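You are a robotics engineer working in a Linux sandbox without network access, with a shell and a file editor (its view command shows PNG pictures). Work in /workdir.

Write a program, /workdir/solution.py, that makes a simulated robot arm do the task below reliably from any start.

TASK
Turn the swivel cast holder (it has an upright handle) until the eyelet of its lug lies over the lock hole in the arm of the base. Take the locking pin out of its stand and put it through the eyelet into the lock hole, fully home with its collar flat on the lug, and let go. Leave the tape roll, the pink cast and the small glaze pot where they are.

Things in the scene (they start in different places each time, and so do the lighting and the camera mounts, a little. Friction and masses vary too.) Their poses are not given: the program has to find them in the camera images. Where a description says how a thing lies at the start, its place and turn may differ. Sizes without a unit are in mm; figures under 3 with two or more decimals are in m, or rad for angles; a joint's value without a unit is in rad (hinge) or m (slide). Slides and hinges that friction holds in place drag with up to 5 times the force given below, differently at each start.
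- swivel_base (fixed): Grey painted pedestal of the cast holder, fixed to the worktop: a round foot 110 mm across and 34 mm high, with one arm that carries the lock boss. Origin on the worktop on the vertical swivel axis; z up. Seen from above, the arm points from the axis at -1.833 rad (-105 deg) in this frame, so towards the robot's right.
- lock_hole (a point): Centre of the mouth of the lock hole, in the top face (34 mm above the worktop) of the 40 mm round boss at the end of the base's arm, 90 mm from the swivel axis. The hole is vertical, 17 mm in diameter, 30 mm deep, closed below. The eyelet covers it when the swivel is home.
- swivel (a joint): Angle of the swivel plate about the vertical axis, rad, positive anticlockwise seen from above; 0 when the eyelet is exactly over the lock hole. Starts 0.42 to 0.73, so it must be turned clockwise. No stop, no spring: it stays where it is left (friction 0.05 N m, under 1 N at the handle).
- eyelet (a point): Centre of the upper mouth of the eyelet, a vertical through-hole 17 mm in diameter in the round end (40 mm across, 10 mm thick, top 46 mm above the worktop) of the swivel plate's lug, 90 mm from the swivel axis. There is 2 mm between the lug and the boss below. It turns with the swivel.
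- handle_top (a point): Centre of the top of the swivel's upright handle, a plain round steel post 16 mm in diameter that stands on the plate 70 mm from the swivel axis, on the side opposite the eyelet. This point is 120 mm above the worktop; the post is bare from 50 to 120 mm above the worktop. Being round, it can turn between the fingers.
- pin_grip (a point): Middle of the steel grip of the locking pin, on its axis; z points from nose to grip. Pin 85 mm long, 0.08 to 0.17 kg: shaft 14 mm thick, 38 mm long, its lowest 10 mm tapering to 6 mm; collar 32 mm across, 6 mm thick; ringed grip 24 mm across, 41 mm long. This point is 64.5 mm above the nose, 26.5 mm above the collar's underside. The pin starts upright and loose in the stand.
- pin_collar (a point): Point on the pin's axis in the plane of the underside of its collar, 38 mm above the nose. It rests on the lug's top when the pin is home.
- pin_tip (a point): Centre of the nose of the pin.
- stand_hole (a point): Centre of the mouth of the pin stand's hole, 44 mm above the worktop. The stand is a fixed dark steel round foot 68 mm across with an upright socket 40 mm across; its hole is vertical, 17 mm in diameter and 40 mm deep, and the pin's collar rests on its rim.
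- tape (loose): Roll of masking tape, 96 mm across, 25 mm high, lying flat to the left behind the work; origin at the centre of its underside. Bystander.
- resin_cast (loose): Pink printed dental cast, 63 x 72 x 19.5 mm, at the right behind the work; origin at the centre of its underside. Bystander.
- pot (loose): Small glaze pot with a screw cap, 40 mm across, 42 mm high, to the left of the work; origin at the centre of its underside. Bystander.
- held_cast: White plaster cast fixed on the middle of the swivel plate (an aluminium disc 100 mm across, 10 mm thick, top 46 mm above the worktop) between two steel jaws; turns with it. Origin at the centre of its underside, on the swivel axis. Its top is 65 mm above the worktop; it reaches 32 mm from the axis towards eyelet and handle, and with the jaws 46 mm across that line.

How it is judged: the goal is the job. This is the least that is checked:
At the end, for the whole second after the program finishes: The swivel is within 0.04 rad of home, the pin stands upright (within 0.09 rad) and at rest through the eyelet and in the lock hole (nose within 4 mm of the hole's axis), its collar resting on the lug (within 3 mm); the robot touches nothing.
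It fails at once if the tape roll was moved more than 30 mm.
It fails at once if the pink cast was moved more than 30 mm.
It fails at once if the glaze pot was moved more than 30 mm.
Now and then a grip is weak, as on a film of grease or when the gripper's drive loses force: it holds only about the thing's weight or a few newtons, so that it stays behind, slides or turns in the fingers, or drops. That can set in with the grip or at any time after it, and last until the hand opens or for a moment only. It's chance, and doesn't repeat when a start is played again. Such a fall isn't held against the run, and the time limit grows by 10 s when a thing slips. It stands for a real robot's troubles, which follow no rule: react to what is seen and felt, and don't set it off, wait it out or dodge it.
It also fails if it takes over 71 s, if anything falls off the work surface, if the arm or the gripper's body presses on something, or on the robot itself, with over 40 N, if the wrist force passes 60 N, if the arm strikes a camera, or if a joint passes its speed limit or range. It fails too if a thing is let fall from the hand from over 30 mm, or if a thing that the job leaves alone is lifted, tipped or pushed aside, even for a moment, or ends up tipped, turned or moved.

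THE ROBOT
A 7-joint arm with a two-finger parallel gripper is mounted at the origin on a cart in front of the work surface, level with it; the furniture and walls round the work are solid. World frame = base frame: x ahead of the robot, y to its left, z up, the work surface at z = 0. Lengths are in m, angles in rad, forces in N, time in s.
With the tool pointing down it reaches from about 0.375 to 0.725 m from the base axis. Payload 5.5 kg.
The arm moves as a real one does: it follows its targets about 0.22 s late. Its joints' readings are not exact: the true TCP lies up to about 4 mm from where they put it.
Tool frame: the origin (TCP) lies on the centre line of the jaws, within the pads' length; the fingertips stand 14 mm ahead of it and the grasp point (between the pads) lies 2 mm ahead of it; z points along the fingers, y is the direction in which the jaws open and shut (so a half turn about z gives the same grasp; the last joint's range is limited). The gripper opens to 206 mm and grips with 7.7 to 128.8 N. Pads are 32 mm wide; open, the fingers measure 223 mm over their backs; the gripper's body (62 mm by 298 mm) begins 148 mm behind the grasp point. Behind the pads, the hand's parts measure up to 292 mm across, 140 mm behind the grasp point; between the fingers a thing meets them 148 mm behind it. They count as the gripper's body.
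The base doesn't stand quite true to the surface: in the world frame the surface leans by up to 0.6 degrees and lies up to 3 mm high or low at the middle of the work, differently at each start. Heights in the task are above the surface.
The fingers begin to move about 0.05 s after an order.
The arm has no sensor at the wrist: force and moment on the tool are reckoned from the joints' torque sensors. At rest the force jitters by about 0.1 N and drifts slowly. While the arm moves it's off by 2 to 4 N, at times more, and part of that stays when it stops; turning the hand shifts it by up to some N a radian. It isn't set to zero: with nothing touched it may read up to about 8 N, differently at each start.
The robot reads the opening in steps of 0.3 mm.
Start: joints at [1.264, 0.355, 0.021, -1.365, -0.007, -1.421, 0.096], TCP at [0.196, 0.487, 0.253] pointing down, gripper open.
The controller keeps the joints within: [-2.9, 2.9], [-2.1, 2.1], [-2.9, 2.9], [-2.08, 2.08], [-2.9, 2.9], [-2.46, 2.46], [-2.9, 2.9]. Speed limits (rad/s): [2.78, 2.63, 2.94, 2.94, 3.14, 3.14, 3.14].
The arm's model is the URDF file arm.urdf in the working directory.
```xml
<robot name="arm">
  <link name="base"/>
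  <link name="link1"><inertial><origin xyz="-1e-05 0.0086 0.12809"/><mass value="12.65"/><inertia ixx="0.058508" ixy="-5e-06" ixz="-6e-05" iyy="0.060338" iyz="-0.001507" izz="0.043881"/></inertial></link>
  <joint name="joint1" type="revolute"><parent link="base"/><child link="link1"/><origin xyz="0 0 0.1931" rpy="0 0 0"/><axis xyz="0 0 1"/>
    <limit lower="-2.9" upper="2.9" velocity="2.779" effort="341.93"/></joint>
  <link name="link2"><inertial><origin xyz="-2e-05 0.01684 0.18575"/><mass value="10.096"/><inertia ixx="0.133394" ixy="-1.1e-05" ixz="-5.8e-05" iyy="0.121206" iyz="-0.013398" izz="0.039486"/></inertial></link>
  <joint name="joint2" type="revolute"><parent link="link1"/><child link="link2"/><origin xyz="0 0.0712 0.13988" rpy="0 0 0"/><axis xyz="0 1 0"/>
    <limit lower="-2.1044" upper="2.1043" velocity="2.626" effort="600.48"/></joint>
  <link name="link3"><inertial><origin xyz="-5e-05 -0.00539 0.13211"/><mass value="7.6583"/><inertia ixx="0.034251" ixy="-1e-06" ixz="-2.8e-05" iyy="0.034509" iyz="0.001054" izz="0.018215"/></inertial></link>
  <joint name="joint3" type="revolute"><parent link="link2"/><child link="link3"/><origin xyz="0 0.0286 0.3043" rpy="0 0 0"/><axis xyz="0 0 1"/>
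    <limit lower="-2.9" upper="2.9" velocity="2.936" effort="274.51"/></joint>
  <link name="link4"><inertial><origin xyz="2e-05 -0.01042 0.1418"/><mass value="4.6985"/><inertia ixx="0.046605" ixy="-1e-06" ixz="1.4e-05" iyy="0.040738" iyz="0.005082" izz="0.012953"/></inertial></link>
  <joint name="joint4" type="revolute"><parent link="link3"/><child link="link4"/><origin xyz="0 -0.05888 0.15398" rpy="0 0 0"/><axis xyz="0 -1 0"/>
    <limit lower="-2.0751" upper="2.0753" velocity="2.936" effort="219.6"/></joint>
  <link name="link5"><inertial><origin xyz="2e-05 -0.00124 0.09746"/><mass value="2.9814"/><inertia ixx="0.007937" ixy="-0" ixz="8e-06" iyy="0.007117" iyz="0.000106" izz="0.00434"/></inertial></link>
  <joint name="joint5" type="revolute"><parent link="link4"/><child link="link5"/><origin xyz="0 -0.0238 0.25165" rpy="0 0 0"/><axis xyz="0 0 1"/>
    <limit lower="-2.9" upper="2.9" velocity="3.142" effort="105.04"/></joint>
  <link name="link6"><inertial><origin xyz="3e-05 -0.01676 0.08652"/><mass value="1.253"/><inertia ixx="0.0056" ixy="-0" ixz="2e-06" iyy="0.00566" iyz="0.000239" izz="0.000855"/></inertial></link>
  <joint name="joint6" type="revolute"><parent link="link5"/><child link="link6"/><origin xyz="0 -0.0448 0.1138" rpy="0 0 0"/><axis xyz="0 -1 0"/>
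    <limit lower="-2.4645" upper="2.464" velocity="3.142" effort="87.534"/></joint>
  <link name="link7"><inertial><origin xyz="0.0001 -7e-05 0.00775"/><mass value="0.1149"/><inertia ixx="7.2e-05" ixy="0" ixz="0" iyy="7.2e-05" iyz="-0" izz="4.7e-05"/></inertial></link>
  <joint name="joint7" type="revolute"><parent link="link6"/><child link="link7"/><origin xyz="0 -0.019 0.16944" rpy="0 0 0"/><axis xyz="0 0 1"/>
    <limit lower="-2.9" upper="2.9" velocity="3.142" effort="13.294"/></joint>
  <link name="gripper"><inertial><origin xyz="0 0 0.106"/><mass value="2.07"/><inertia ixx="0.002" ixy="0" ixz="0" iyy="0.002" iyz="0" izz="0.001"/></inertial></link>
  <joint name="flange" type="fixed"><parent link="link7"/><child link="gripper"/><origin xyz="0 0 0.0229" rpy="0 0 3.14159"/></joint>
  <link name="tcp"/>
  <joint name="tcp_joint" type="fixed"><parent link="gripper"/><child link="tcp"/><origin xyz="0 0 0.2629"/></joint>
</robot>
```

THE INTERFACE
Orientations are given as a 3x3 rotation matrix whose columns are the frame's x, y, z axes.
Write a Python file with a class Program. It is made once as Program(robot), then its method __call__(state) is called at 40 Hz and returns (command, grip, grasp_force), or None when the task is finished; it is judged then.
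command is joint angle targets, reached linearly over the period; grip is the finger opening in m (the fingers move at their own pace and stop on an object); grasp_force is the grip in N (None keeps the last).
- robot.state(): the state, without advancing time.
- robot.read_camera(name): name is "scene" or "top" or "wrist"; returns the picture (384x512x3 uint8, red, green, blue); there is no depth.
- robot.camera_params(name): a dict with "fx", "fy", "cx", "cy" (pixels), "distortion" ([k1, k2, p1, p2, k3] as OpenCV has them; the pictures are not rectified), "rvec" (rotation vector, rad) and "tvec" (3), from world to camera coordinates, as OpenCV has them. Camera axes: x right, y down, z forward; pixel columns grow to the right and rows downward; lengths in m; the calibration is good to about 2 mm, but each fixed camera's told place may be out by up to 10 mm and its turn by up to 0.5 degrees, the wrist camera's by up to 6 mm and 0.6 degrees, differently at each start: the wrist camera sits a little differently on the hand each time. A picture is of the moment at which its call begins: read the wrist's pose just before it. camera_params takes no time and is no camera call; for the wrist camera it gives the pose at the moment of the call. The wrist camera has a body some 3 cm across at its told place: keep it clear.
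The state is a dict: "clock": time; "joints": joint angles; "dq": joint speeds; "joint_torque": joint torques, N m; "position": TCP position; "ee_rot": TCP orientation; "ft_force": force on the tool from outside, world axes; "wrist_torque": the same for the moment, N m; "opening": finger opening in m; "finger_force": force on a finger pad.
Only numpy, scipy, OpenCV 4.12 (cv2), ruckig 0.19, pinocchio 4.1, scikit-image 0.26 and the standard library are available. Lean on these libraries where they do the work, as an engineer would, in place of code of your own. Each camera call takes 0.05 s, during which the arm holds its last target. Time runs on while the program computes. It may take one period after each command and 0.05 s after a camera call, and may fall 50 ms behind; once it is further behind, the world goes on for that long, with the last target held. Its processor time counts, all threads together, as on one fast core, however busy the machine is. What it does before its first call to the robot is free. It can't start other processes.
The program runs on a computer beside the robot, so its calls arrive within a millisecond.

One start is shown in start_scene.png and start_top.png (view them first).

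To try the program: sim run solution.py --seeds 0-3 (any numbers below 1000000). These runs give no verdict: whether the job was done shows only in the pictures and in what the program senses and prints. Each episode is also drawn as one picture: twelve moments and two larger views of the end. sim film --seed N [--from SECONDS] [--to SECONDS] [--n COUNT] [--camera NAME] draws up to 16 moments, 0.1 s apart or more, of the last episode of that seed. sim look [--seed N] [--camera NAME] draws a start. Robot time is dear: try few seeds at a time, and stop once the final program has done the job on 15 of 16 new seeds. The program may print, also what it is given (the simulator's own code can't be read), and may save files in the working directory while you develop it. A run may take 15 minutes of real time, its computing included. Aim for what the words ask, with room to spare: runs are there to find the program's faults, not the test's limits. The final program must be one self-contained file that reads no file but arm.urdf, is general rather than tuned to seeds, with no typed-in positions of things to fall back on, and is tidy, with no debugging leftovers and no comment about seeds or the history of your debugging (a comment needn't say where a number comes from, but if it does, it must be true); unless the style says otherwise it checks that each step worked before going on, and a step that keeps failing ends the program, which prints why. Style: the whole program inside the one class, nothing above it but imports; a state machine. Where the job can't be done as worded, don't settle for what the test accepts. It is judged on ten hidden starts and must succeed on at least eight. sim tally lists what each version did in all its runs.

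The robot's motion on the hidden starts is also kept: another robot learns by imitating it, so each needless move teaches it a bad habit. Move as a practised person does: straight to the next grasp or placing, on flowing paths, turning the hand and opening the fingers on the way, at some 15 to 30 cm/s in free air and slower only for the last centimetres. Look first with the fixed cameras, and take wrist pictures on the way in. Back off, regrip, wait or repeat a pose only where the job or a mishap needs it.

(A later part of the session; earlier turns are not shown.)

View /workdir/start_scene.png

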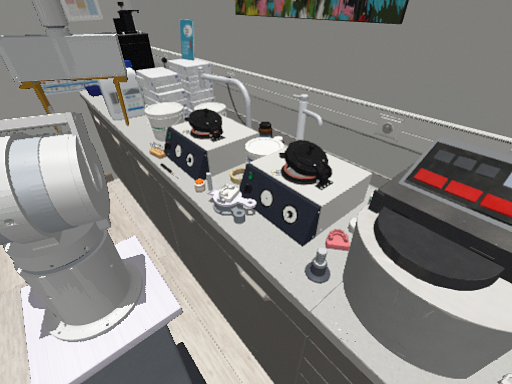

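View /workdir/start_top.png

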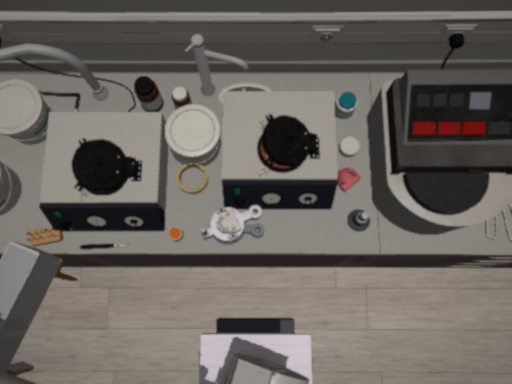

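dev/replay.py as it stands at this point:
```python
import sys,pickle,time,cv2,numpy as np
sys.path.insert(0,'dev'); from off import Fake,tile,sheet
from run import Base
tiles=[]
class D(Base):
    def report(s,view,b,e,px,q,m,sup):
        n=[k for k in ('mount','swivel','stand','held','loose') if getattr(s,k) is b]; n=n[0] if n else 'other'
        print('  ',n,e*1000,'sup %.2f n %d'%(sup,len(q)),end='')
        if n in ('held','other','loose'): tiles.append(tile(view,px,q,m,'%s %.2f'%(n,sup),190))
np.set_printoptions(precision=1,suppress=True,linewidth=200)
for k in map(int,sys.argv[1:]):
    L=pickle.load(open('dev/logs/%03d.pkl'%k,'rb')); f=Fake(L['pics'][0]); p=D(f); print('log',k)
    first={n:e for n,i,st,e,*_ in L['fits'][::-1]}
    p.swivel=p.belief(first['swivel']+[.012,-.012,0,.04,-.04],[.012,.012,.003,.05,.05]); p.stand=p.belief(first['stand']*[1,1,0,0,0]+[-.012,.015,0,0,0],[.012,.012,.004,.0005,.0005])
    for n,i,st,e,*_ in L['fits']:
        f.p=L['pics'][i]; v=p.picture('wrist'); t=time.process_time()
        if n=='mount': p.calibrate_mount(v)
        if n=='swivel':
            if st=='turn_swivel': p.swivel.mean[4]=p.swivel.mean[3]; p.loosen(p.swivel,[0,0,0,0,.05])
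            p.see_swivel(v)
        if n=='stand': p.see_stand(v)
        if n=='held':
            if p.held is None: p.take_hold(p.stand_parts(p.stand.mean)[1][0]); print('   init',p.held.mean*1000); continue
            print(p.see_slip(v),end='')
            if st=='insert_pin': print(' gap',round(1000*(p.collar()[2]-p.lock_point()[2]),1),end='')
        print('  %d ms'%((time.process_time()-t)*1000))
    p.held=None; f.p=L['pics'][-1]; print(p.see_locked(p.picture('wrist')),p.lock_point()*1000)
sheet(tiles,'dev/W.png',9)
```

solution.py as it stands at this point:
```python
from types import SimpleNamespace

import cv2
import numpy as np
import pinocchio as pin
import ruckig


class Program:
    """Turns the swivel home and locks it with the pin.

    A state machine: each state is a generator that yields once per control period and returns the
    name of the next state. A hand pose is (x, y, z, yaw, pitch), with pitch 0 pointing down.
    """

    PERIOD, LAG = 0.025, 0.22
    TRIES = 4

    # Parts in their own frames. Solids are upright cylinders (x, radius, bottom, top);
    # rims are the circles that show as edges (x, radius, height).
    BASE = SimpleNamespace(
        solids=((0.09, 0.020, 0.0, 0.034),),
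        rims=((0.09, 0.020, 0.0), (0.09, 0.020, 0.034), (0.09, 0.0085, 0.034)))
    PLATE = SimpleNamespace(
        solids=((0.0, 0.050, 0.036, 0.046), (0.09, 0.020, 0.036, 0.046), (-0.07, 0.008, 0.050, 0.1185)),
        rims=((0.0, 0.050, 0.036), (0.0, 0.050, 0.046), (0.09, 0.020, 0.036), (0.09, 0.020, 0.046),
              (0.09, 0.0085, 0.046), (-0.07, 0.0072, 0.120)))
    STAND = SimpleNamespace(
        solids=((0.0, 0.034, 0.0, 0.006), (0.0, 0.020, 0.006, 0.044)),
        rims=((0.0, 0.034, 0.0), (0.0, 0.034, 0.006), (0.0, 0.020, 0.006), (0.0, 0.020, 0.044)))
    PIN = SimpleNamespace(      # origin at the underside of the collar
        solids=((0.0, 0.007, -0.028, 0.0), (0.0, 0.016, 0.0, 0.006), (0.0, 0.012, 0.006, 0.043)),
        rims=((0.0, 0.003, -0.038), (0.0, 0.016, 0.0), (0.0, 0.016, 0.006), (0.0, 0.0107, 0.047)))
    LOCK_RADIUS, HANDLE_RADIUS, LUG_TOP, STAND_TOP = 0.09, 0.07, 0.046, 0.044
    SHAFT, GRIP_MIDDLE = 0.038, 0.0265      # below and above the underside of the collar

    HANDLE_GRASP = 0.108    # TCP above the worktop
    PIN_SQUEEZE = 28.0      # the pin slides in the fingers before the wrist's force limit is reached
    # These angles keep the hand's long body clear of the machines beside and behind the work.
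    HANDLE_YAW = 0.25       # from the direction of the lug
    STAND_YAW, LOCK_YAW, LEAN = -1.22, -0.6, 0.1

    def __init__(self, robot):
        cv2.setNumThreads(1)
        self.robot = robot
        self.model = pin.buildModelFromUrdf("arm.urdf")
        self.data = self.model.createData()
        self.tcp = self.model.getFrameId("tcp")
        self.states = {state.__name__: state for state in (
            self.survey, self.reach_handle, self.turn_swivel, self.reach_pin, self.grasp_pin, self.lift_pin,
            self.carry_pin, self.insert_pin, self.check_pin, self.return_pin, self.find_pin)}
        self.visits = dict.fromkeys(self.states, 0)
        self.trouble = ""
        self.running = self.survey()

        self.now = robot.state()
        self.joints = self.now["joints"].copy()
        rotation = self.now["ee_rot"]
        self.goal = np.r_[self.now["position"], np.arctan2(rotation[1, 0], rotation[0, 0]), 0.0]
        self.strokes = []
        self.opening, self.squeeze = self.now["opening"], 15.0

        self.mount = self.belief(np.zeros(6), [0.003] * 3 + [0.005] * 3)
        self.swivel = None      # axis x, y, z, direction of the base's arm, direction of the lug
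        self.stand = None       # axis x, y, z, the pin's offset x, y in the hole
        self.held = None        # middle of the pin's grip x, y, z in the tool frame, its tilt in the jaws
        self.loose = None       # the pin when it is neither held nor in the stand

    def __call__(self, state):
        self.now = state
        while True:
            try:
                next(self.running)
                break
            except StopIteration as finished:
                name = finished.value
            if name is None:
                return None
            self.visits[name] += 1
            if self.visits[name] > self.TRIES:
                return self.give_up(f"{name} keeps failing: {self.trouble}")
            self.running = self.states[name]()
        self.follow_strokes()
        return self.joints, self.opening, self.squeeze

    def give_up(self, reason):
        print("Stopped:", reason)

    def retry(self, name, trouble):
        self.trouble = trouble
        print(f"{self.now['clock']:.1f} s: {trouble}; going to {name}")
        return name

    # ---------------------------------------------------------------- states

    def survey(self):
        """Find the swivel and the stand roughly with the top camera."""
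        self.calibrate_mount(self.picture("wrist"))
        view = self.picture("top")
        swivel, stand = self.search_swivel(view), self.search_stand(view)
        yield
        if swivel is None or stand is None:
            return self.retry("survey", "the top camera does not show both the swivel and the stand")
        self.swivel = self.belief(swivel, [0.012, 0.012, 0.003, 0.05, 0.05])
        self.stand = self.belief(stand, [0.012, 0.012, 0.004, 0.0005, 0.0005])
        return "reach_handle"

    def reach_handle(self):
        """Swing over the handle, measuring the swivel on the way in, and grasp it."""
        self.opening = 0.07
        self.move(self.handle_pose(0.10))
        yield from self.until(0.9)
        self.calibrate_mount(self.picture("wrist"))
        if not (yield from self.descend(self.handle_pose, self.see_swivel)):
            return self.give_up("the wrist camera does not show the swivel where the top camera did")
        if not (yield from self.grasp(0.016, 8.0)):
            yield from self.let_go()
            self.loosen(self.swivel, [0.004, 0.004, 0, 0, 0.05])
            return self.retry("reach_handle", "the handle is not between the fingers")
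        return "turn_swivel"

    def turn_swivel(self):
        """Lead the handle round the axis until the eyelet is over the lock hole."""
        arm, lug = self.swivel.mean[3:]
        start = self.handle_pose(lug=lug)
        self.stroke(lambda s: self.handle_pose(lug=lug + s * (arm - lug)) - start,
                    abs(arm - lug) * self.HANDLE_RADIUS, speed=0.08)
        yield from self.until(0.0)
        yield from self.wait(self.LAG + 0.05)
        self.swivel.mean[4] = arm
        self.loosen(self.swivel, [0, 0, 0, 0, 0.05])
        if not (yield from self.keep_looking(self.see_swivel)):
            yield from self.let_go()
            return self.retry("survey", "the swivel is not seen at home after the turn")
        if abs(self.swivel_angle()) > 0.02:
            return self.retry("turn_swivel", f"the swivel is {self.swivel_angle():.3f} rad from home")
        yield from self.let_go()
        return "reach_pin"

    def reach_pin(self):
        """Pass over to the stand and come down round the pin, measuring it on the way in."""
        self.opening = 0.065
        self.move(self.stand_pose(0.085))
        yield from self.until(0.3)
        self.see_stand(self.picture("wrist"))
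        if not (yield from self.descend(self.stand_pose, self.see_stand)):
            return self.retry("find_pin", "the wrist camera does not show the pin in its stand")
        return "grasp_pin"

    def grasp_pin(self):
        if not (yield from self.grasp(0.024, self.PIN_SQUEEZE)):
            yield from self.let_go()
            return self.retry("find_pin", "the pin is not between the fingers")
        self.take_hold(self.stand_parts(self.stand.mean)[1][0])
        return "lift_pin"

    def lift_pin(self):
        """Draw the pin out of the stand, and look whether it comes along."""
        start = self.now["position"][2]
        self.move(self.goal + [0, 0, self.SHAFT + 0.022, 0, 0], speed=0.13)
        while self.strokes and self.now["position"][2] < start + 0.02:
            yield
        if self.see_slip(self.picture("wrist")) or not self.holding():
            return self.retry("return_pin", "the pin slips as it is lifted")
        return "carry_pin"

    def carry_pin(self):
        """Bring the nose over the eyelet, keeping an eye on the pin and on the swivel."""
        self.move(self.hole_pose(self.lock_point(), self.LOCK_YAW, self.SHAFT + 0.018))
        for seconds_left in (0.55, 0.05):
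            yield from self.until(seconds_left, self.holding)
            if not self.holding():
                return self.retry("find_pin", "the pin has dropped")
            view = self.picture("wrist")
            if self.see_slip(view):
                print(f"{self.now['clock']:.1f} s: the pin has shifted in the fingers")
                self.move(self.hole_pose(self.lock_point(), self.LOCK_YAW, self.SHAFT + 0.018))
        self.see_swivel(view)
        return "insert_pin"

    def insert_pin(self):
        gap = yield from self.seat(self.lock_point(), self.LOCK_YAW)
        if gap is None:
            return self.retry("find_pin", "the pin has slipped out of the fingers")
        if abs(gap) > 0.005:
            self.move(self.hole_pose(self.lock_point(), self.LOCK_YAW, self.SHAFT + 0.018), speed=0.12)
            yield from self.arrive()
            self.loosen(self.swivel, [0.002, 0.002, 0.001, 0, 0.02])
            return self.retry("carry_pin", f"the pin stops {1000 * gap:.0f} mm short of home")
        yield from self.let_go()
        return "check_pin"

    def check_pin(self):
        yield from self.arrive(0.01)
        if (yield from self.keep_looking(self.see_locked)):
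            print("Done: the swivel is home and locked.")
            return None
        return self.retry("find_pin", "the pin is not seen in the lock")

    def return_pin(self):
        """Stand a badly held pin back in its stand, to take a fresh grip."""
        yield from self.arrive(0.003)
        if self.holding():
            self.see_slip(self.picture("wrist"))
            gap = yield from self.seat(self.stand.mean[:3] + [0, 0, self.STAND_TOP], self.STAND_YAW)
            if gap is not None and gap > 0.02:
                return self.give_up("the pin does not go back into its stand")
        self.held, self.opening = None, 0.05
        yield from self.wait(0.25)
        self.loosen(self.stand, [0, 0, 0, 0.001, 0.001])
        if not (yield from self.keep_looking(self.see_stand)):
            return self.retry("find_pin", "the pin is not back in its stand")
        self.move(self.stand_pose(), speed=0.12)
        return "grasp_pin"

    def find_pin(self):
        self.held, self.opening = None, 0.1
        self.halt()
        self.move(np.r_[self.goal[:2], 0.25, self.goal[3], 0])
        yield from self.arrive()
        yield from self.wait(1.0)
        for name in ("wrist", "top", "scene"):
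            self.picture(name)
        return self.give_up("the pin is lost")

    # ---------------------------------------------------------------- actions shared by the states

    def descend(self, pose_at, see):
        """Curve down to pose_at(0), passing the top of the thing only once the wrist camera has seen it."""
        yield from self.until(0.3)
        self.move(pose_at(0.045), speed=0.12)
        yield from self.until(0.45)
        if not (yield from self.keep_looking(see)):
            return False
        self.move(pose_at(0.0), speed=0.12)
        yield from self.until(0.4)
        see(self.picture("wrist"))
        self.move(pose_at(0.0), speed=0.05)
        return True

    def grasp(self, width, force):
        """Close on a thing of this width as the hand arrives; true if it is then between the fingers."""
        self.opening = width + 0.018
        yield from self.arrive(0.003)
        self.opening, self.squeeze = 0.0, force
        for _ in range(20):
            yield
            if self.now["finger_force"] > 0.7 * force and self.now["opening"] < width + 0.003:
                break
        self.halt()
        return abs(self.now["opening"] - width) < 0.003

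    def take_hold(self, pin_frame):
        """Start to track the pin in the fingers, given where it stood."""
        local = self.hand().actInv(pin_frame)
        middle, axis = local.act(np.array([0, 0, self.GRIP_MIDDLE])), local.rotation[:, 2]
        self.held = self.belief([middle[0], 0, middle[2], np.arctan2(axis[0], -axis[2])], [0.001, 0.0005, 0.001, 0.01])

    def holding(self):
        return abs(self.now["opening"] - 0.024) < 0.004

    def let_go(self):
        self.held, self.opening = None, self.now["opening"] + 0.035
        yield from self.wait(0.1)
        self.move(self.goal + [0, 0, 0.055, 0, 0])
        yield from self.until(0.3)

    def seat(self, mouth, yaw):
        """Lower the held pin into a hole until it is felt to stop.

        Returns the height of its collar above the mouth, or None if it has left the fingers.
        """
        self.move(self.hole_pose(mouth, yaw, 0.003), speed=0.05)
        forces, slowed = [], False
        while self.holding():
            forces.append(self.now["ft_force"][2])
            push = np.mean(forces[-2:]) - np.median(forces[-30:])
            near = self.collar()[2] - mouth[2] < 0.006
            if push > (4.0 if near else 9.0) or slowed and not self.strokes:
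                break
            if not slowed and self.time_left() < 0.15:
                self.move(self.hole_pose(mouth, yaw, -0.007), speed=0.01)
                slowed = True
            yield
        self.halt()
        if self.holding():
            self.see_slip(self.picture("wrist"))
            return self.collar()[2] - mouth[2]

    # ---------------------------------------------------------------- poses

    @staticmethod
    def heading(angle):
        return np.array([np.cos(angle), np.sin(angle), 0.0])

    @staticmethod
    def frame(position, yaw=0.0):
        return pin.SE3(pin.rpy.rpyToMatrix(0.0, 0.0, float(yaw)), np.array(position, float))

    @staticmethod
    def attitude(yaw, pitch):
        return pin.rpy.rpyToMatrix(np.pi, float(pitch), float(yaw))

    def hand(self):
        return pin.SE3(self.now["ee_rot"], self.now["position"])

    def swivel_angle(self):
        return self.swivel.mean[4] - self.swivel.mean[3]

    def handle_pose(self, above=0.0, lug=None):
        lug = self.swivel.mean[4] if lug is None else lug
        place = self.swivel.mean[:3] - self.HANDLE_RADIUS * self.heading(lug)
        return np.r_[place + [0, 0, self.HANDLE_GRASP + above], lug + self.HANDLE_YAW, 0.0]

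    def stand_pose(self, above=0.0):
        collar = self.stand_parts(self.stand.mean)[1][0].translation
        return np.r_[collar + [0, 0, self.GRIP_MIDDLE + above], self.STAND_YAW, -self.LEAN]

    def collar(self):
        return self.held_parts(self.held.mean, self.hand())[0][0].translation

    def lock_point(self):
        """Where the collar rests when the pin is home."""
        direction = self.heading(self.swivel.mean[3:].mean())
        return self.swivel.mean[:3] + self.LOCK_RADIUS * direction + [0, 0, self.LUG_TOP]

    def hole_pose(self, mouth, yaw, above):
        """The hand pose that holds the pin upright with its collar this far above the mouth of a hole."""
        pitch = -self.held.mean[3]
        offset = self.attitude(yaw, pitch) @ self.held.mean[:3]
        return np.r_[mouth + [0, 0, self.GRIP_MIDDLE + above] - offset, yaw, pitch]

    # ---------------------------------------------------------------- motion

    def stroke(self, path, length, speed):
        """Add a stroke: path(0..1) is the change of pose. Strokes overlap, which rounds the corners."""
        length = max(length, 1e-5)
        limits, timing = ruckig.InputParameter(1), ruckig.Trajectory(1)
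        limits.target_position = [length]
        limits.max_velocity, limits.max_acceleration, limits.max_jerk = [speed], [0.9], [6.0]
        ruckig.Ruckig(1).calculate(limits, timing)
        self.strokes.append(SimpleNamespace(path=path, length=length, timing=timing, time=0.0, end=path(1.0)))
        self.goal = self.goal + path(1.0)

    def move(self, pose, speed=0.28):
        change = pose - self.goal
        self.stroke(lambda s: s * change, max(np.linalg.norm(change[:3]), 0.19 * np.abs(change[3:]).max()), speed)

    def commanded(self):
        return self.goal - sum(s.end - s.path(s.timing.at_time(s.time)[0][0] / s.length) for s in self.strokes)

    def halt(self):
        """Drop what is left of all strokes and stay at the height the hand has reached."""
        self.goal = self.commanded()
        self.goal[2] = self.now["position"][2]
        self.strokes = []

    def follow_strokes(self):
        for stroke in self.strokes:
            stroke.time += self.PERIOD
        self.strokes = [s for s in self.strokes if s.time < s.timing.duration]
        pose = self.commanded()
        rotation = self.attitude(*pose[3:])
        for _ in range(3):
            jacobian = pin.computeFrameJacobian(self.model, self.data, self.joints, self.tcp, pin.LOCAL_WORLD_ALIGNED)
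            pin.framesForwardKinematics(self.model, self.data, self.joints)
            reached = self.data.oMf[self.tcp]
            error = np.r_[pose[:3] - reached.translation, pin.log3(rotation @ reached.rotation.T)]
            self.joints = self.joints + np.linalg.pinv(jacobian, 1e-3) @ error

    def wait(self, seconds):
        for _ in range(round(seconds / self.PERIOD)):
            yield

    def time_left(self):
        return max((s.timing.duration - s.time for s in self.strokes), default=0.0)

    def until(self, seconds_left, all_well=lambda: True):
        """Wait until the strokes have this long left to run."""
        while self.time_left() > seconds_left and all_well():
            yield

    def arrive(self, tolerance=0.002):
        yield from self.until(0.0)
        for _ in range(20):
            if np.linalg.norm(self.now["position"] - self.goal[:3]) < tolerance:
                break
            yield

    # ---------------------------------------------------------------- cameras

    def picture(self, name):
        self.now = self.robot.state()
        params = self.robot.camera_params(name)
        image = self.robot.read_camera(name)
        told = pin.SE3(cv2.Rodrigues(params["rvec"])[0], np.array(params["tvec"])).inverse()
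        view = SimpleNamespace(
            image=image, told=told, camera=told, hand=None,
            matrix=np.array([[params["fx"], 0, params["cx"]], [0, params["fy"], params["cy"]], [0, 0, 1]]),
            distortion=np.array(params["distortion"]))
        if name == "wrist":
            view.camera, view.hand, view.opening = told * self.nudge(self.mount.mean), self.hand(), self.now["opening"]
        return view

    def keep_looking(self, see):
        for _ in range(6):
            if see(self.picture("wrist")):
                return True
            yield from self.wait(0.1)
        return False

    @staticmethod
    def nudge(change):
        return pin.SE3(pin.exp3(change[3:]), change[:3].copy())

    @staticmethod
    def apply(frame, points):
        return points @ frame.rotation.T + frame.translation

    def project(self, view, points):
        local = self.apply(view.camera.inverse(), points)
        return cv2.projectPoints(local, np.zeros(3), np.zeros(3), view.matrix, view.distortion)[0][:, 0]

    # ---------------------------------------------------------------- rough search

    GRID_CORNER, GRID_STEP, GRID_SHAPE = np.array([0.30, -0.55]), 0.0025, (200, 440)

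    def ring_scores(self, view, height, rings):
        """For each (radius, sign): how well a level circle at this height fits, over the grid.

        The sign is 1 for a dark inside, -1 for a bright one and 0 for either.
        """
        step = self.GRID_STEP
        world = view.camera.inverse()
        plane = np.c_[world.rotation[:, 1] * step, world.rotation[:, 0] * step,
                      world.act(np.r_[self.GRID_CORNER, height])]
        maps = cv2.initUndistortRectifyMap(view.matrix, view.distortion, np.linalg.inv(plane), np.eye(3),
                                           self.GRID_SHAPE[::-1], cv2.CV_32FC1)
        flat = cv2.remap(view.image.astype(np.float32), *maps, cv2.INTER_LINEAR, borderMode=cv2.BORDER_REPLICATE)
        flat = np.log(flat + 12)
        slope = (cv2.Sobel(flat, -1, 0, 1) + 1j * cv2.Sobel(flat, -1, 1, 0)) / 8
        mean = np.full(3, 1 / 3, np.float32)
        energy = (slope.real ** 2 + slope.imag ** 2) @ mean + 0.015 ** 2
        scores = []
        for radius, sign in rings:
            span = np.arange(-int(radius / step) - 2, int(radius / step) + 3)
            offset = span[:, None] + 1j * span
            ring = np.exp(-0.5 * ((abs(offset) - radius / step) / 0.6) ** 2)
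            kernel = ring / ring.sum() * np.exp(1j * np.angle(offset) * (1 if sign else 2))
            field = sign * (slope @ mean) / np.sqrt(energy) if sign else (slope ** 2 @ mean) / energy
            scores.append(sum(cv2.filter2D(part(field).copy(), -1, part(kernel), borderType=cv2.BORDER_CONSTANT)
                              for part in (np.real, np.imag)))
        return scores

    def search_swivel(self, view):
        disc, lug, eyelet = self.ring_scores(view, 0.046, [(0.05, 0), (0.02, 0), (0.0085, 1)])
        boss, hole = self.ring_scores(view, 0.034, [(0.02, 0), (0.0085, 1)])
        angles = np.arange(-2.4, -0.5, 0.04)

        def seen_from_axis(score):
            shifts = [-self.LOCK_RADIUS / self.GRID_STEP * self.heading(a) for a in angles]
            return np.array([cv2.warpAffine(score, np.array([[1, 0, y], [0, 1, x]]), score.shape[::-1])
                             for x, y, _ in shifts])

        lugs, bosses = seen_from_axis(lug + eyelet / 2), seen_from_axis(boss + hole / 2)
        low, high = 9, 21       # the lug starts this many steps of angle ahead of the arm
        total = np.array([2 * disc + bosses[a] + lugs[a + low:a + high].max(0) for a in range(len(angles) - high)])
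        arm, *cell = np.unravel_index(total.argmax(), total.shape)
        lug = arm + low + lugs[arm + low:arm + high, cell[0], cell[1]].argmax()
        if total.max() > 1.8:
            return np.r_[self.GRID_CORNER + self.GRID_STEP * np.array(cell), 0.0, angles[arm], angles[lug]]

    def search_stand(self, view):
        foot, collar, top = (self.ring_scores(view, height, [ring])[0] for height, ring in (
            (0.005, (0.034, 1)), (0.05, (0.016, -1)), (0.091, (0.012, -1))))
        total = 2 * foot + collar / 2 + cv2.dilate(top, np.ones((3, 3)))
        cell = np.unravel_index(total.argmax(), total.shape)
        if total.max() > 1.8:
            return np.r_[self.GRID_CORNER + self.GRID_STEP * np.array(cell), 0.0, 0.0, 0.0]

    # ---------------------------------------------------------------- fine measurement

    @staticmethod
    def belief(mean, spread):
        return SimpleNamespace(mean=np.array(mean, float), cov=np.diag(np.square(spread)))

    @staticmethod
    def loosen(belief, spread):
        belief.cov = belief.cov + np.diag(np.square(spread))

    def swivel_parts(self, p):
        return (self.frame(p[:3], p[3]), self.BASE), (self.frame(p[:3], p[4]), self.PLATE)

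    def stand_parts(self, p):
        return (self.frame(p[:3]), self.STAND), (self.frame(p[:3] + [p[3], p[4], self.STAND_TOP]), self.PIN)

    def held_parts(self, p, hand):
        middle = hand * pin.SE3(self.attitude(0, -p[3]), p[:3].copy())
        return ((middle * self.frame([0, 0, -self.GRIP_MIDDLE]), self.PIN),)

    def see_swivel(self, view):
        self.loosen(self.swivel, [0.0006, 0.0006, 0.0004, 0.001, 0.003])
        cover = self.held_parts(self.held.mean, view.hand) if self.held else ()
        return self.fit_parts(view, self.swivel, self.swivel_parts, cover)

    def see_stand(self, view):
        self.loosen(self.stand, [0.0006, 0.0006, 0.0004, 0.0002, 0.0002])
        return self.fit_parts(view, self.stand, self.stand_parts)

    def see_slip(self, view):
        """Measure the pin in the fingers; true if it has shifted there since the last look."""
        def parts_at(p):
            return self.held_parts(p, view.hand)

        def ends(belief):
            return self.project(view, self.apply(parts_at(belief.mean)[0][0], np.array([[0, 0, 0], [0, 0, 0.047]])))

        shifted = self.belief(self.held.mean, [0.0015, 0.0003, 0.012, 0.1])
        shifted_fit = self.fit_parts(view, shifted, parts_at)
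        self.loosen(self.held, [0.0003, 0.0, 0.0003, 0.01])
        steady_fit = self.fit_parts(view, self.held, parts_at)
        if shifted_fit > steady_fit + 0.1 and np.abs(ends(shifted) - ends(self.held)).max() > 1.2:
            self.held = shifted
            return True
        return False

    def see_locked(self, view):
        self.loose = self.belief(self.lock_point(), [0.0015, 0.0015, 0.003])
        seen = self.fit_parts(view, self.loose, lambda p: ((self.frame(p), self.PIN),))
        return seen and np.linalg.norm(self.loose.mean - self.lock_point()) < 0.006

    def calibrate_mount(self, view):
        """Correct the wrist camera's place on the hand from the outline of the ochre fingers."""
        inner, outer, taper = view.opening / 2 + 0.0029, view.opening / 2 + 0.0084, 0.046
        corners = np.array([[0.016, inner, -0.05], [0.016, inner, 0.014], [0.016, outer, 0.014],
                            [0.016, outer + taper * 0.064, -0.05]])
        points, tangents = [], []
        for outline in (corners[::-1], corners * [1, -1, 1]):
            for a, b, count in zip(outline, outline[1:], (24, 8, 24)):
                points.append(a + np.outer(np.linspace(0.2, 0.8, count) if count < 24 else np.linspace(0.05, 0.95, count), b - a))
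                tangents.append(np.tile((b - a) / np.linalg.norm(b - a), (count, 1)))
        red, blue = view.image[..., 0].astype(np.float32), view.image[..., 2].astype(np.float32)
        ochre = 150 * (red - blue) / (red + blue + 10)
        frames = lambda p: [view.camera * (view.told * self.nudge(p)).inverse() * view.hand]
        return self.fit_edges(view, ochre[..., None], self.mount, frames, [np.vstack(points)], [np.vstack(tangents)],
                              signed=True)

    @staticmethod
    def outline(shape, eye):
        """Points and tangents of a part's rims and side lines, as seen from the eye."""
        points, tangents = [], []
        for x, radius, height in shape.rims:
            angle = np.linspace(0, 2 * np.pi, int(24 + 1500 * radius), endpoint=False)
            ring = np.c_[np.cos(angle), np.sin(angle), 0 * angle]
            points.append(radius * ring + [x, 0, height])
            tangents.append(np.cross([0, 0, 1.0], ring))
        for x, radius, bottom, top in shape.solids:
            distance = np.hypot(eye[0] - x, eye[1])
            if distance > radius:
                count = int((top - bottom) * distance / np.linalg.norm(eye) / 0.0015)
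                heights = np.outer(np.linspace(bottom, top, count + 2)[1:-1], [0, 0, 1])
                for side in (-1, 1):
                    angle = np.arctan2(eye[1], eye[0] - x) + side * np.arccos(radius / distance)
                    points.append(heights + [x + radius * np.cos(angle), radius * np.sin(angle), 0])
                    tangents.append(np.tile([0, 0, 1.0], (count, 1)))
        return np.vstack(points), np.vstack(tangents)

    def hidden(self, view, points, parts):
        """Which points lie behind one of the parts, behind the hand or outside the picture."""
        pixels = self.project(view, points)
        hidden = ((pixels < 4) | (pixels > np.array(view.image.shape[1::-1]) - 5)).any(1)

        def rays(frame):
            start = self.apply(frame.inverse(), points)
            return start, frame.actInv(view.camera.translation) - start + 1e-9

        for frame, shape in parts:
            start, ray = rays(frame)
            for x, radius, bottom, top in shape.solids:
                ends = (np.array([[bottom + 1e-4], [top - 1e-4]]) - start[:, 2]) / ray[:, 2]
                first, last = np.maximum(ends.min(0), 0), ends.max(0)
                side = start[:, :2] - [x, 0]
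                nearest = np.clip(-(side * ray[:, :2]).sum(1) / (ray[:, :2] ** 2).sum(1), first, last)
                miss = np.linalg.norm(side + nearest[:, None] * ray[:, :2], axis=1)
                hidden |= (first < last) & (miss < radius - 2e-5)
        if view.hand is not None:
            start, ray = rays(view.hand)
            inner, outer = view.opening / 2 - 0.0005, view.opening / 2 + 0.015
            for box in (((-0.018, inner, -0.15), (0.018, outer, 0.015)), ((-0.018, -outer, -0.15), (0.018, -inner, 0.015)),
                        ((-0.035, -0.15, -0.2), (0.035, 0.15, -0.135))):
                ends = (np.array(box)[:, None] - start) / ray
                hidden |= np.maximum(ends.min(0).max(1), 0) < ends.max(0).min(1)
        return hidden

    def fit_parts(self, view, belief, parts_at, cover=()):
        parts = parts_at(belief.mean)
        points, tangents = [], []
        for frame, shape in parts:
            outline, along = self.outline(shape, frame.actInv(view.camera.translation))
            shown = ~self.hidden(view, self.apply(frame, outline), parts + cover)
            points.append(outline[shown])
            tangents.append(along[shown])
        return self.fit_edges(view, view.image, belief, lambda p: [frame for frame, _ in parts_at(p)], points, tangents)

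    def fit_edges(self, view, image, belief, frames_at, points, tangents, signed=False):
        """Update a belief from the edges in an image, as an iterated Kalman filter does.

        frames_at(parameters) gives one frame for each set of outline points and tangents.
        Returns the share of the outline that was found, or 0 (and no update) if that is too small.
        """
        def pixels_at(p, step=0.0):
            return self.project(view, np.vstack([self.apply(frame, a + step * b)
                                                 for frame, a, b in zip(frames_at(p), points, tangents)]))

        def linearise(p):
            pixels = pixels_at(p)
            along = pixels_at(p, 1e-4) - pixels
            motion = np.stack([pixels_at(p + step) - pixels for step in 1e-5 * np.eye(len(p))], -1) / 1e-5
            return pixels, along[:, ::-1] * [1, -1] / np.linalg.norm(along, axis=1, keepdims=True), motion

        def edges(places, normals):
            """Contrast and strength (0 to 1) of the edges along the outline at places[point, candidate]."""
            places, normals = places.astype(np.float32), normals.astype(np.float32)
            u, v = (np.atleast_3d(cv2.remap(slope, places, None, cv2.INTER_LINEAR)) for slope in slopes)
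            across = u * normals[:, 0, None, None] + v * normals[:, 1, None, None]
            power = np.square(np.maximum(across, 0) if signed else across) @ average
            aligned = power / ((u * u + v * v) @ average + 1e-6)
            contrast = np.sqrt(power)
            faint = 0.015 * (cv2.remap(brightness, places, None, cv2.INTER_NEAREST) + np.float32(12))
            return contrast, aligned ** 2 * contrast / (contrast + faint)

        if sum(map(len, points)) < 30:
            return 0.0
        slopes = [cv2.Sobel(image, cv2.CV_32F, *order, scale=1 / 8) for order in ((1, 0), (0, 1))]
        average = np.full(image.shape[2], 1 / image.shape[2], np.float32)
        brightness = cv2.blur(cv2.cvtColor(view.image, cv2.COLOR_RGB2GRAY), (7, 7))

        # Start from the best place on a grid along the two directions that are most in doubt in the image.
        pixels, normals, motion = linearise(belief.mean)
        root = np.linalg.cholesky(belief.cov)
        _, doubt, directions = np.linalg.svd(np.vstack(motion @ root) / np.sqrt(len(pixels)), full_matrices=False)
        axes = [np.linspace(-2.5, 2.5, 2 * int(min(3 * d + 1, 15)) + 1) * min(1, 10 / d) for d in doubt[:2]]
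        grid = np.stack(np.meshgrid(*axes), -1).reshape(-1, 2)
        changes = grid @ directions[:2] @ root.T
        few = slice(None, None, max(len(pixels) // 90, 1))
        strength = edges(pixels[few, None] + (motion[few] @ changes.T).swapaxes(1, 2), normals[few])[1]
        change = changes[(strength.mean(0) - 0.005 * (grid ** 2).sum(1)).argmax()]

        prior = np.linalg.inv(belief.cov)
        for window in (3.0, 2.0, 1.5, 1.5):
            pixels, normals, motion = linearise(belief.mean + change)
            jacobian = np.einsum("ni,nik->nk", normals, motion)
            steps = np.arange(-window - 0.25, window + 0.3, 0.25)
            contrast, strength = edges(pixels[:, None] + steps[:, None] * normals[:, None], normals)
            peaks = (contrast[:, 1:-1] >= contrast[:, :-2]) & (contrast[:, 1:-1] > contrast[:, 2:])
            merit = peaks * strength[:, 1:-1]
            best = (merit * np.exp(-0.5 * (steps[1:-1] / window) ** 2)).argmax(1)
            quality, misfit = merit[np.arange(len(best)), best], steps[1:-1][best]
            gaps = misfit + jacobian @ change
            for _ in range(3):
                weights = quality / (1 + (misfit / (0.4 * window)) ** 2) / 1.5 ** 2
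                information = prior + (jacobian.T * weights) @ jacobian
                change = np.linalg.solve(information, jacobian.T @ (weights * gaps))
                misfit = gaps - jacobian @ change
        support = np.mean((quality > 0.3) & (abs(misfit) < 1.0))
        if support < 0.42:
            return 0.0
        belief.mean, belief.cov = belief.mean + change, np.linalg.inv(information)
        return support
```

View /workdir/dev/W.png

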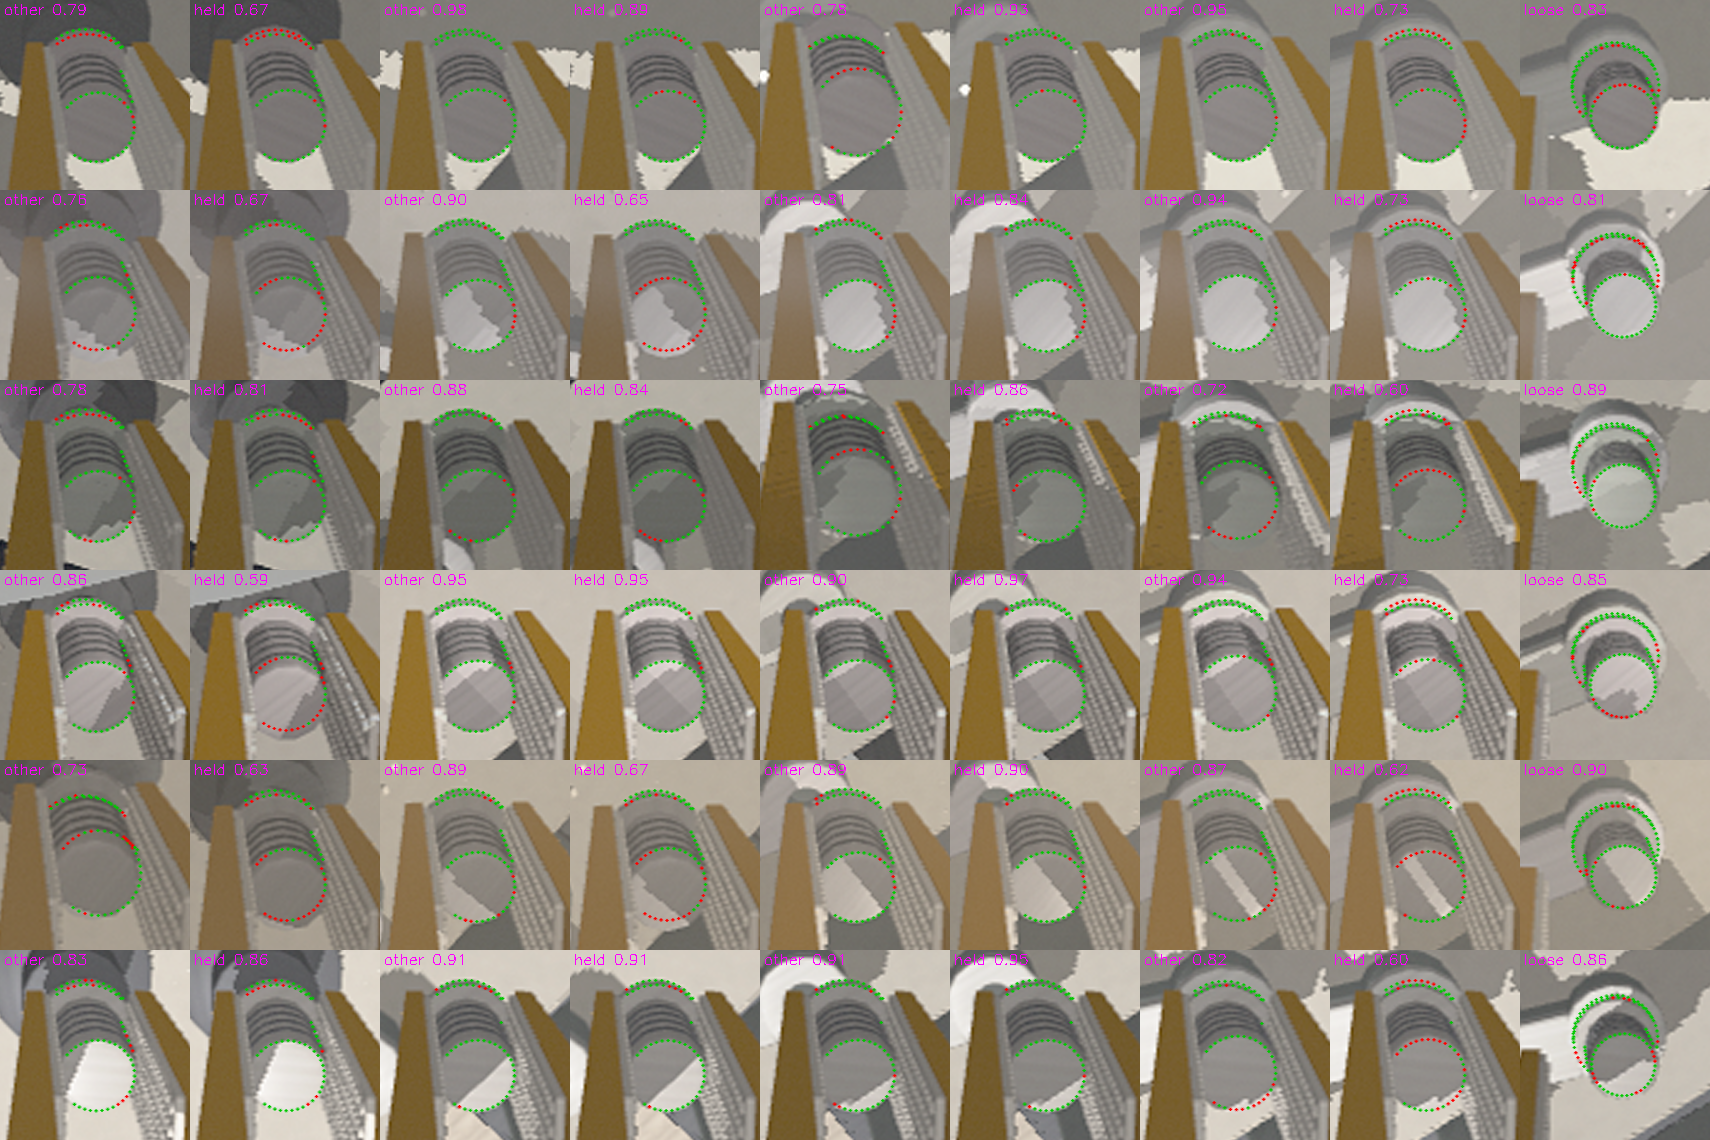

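```bash
cd /workdir; python - <<'E'
s=open('solution.py').read()
def sub(a,b,new):
    global s
    i=s.index(a); j=s.index(b,i) if b else len(s); s=s[:i]+new+s[j:]
s=s.replace("0.0107, 0.047","0.0109, 0.047")
sub("    def see_slip(","    def see_locked",'''    def see_held(self, view, belief):
        return self.fit_parts(view, belief, lambda p: self.held_parts(p, view.hand))

    def see_slip(self, view):
        """Measure the pin in the fingers; true if it has slid along its axis since the last look."""
        self.loosen(self.held, [0.0002, 0.0, 0.0002, 0.015])
        axis = np.r_[self.attitude(0, -self.held.mean[3])[:, 2], 0.0]
        slid = SimpleNamespace(mean=self.held.mean, cov=self.held.cov + 0.013 ** 2 * np.outer(axis, axis))
        self.loosen(slid, [0.0003, 0.0, 0.0, 0.03])
        better = self.see_held(view, slid) > self.see_held(view, self.held) + 0.1
        if better and abs(axis @ (slid.mean - self.held.mean)) > 0.005:
            self.held = slid
            return True
        return False

''')
s=s.replace("[0.001, 0.0005, 0.001, 0.01])\n","[0.001, 0.0005, 0.001, 0.01])\n        self.see_held(self.picture(\"wrist\"), self.held)\n")
s=s.replace("if abs(gap) > 0.005:","if gap > 0.008:")
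open('solution.py','w').write(s)
r=open('dev/replay.py').read().replace("            if p.held is None: p.take_hold","            if p.held is None: p.take_hold")
open('dev/replay.py','w').write(r)
E
python dev/mk.py; OMP_NUM_THREADS=1 python dev/replay.py 0 1 2 3 4 5 | grep -E "held|log"
```

```text
log 0
   held [-0.8  0.3  0.5  3.5] sup 0.87 n 63   init [-0.8  0.3  0.5  3.5]
   other [ -0.5   0.3   2.7 -38.1] sup 0.80 n 54   held [-0.7  0.3  0.6  7.4] sup 0.57 n 54False  65 ms
   other [ -0.5   0.3   2.9 -15.6] sup 0.95 n 55   held [-0.5  0.3  0.6 11.4] sup 0.76 n 55False  59 ms
   other [-0.3  0.3  2.4 -9.4] sup 0.91 n 55   held [-0.4  0.3  0.6 14.3] sup 0.78 n 55False  45 ms
   other [-0.2  0.3 -0.7 25.7] sup 0.93 n 55   held [-0.4  0.3  0.5 20.2] sup 0.87 n 55False gap -2.6  42 ms
log 1
   held [0.4 0.1 2.  3.9] sup 0.67 n 63   init [0.4 0.1 2.  3.9]
   other [0.4 0.1 8.  9.1] sup 0.73 n 63   held [  0.4   0.2   1.9 -11.4] sup 0.68 n 63False  43 ms
   other [  0.6   0.2   1.5 -22.9] sup 0.87 n 63   held [  0.5   0.2   1.7 -20.9] sup 0.89 n 63False  37 ms
   other [  0.5   0.2   1.5 -26.2] sup 0.89 n 57   held [  0.5   0.2   1.6 -25. ] sup 0.82 n 57False  38 ms
   other [ 0.5  0.2  1.6 16.8] sup 0.96 n 57   held [0.6 0.2 1.6 0.7] sup 0.91 n 57False gap 0.1  35 ms
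log 2
   held [-0.3  0.2  2.1  2. ] sup 0.86 n 63   init [-0.3  0.2  2.1  2. ]
   other [ -0.2   0.3   0.1 -15.8] sup 0.76 n 58   held [ -0.5   0.3   1.9 -12.9] sup 0.74 n 58False  39 ms
   other [ -0.3   0.4   1.5 -13.2] sup 0.86 n 57   held [ -0.4   0.4   1.8 -13.5] sup 0.86 n 57False  35 ms
   other [ -0.4   0.4   1.8 -15.7] sup 0.90 n 58   held [ -0.4   0.4   1.8 -15. ] sup 0.90 n 58False  41 ms
   other [-0.4  0.3  2.9 14.8] sup 0.77 n 57   held [-0.3  0.3  1.8  2.3] sup 0.68 n 57False gap -1.8  36 ms
log 3
   held [-0.7  0.1  2.4  0.7] sup 0.51 n 63   init [-0.7  0.1  2.4  0.7]
   other [ -0.6   0.1   0.9 -33. ] sup 0.76 n 63   held [ -0.8   0.2   2.2 -20.5] sup 0.78 n 63False  38 ms
   other [ -0.6   0.2   2.3 -37.5] sup 0.98 n 57   held [ -0.6   0.2   2.1 -31.3] sup 0.96 n 57False  36 ms
   other [ -0.6   0.2   2.  -35.1] sup 0.95 n 57   held [ -0.6   0.2   2.  -33.7] sup 0.95 n 57False  40 ms
   other [-0.6  0.2  1.7  7.4] sup 0.95 n 57   held [-0.6  0.2  1.9 -7.6] sup 0.89 n 57False gap -1.3  42 ms
log 4
   held [0.  0.2 1.6 0.9] sup 0.67 n 63   init [0.  0.2 1.6 0.9]
   other [  0.2   0.2  -0.1 -27.5] sup 0.78 n 63   held [  0.    0.3   1.5 -11.1] sup 0.59 n 63False  67 ms
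   other [  0.1   0.3   1.4 -39. ] sup 0.86 n 56   held [  0.1   0.3   1.4 -30.5] sup 0.79 n 56False  44 ms
   other [  0.2   0.3   1.1 -44.8] sup 0.80 n 56   held [  0.1   0.3   1.3 -41.5] sup 0.86 n 56False  46 ms
   other [0.1 0.3 0.9 9.2] sup 0.86 n 56   held [  0.2   0.3   1.2 -27.9] sup 0.57 n 56False gap -1.0  47 ms
log 5
   held [-0.1  0.1  3.1  2.4] sup 0.76 n 63   init [-0.1  0.1  3.1  2.4]
   other [-0.1  0.2  1.9 -1.8] sup 0.83 n 63   held [-0.2  0.2  3.  -5.7] sup 0.78 n 63False  51 ms
   other [-0.2  0.2  2.7 -0.5] sup 0.91 n 57   held [-0.2  0.2  3.  -3.1] sup 0.89 n 57False  50 ms
   other [-0.2  0.2  2.6 -0.4] sup 0.95 n 57   held [-0.3  0.2  2.9 -0.9] sup 0.95 n 57False  47 ms
   other [-0.2  0.2  3.6 31.6] sup 0.84 n 57   held [-0.2  0.2  2.9 19.3] sup 0.79 n 57False gap -0.2  47 ms
```

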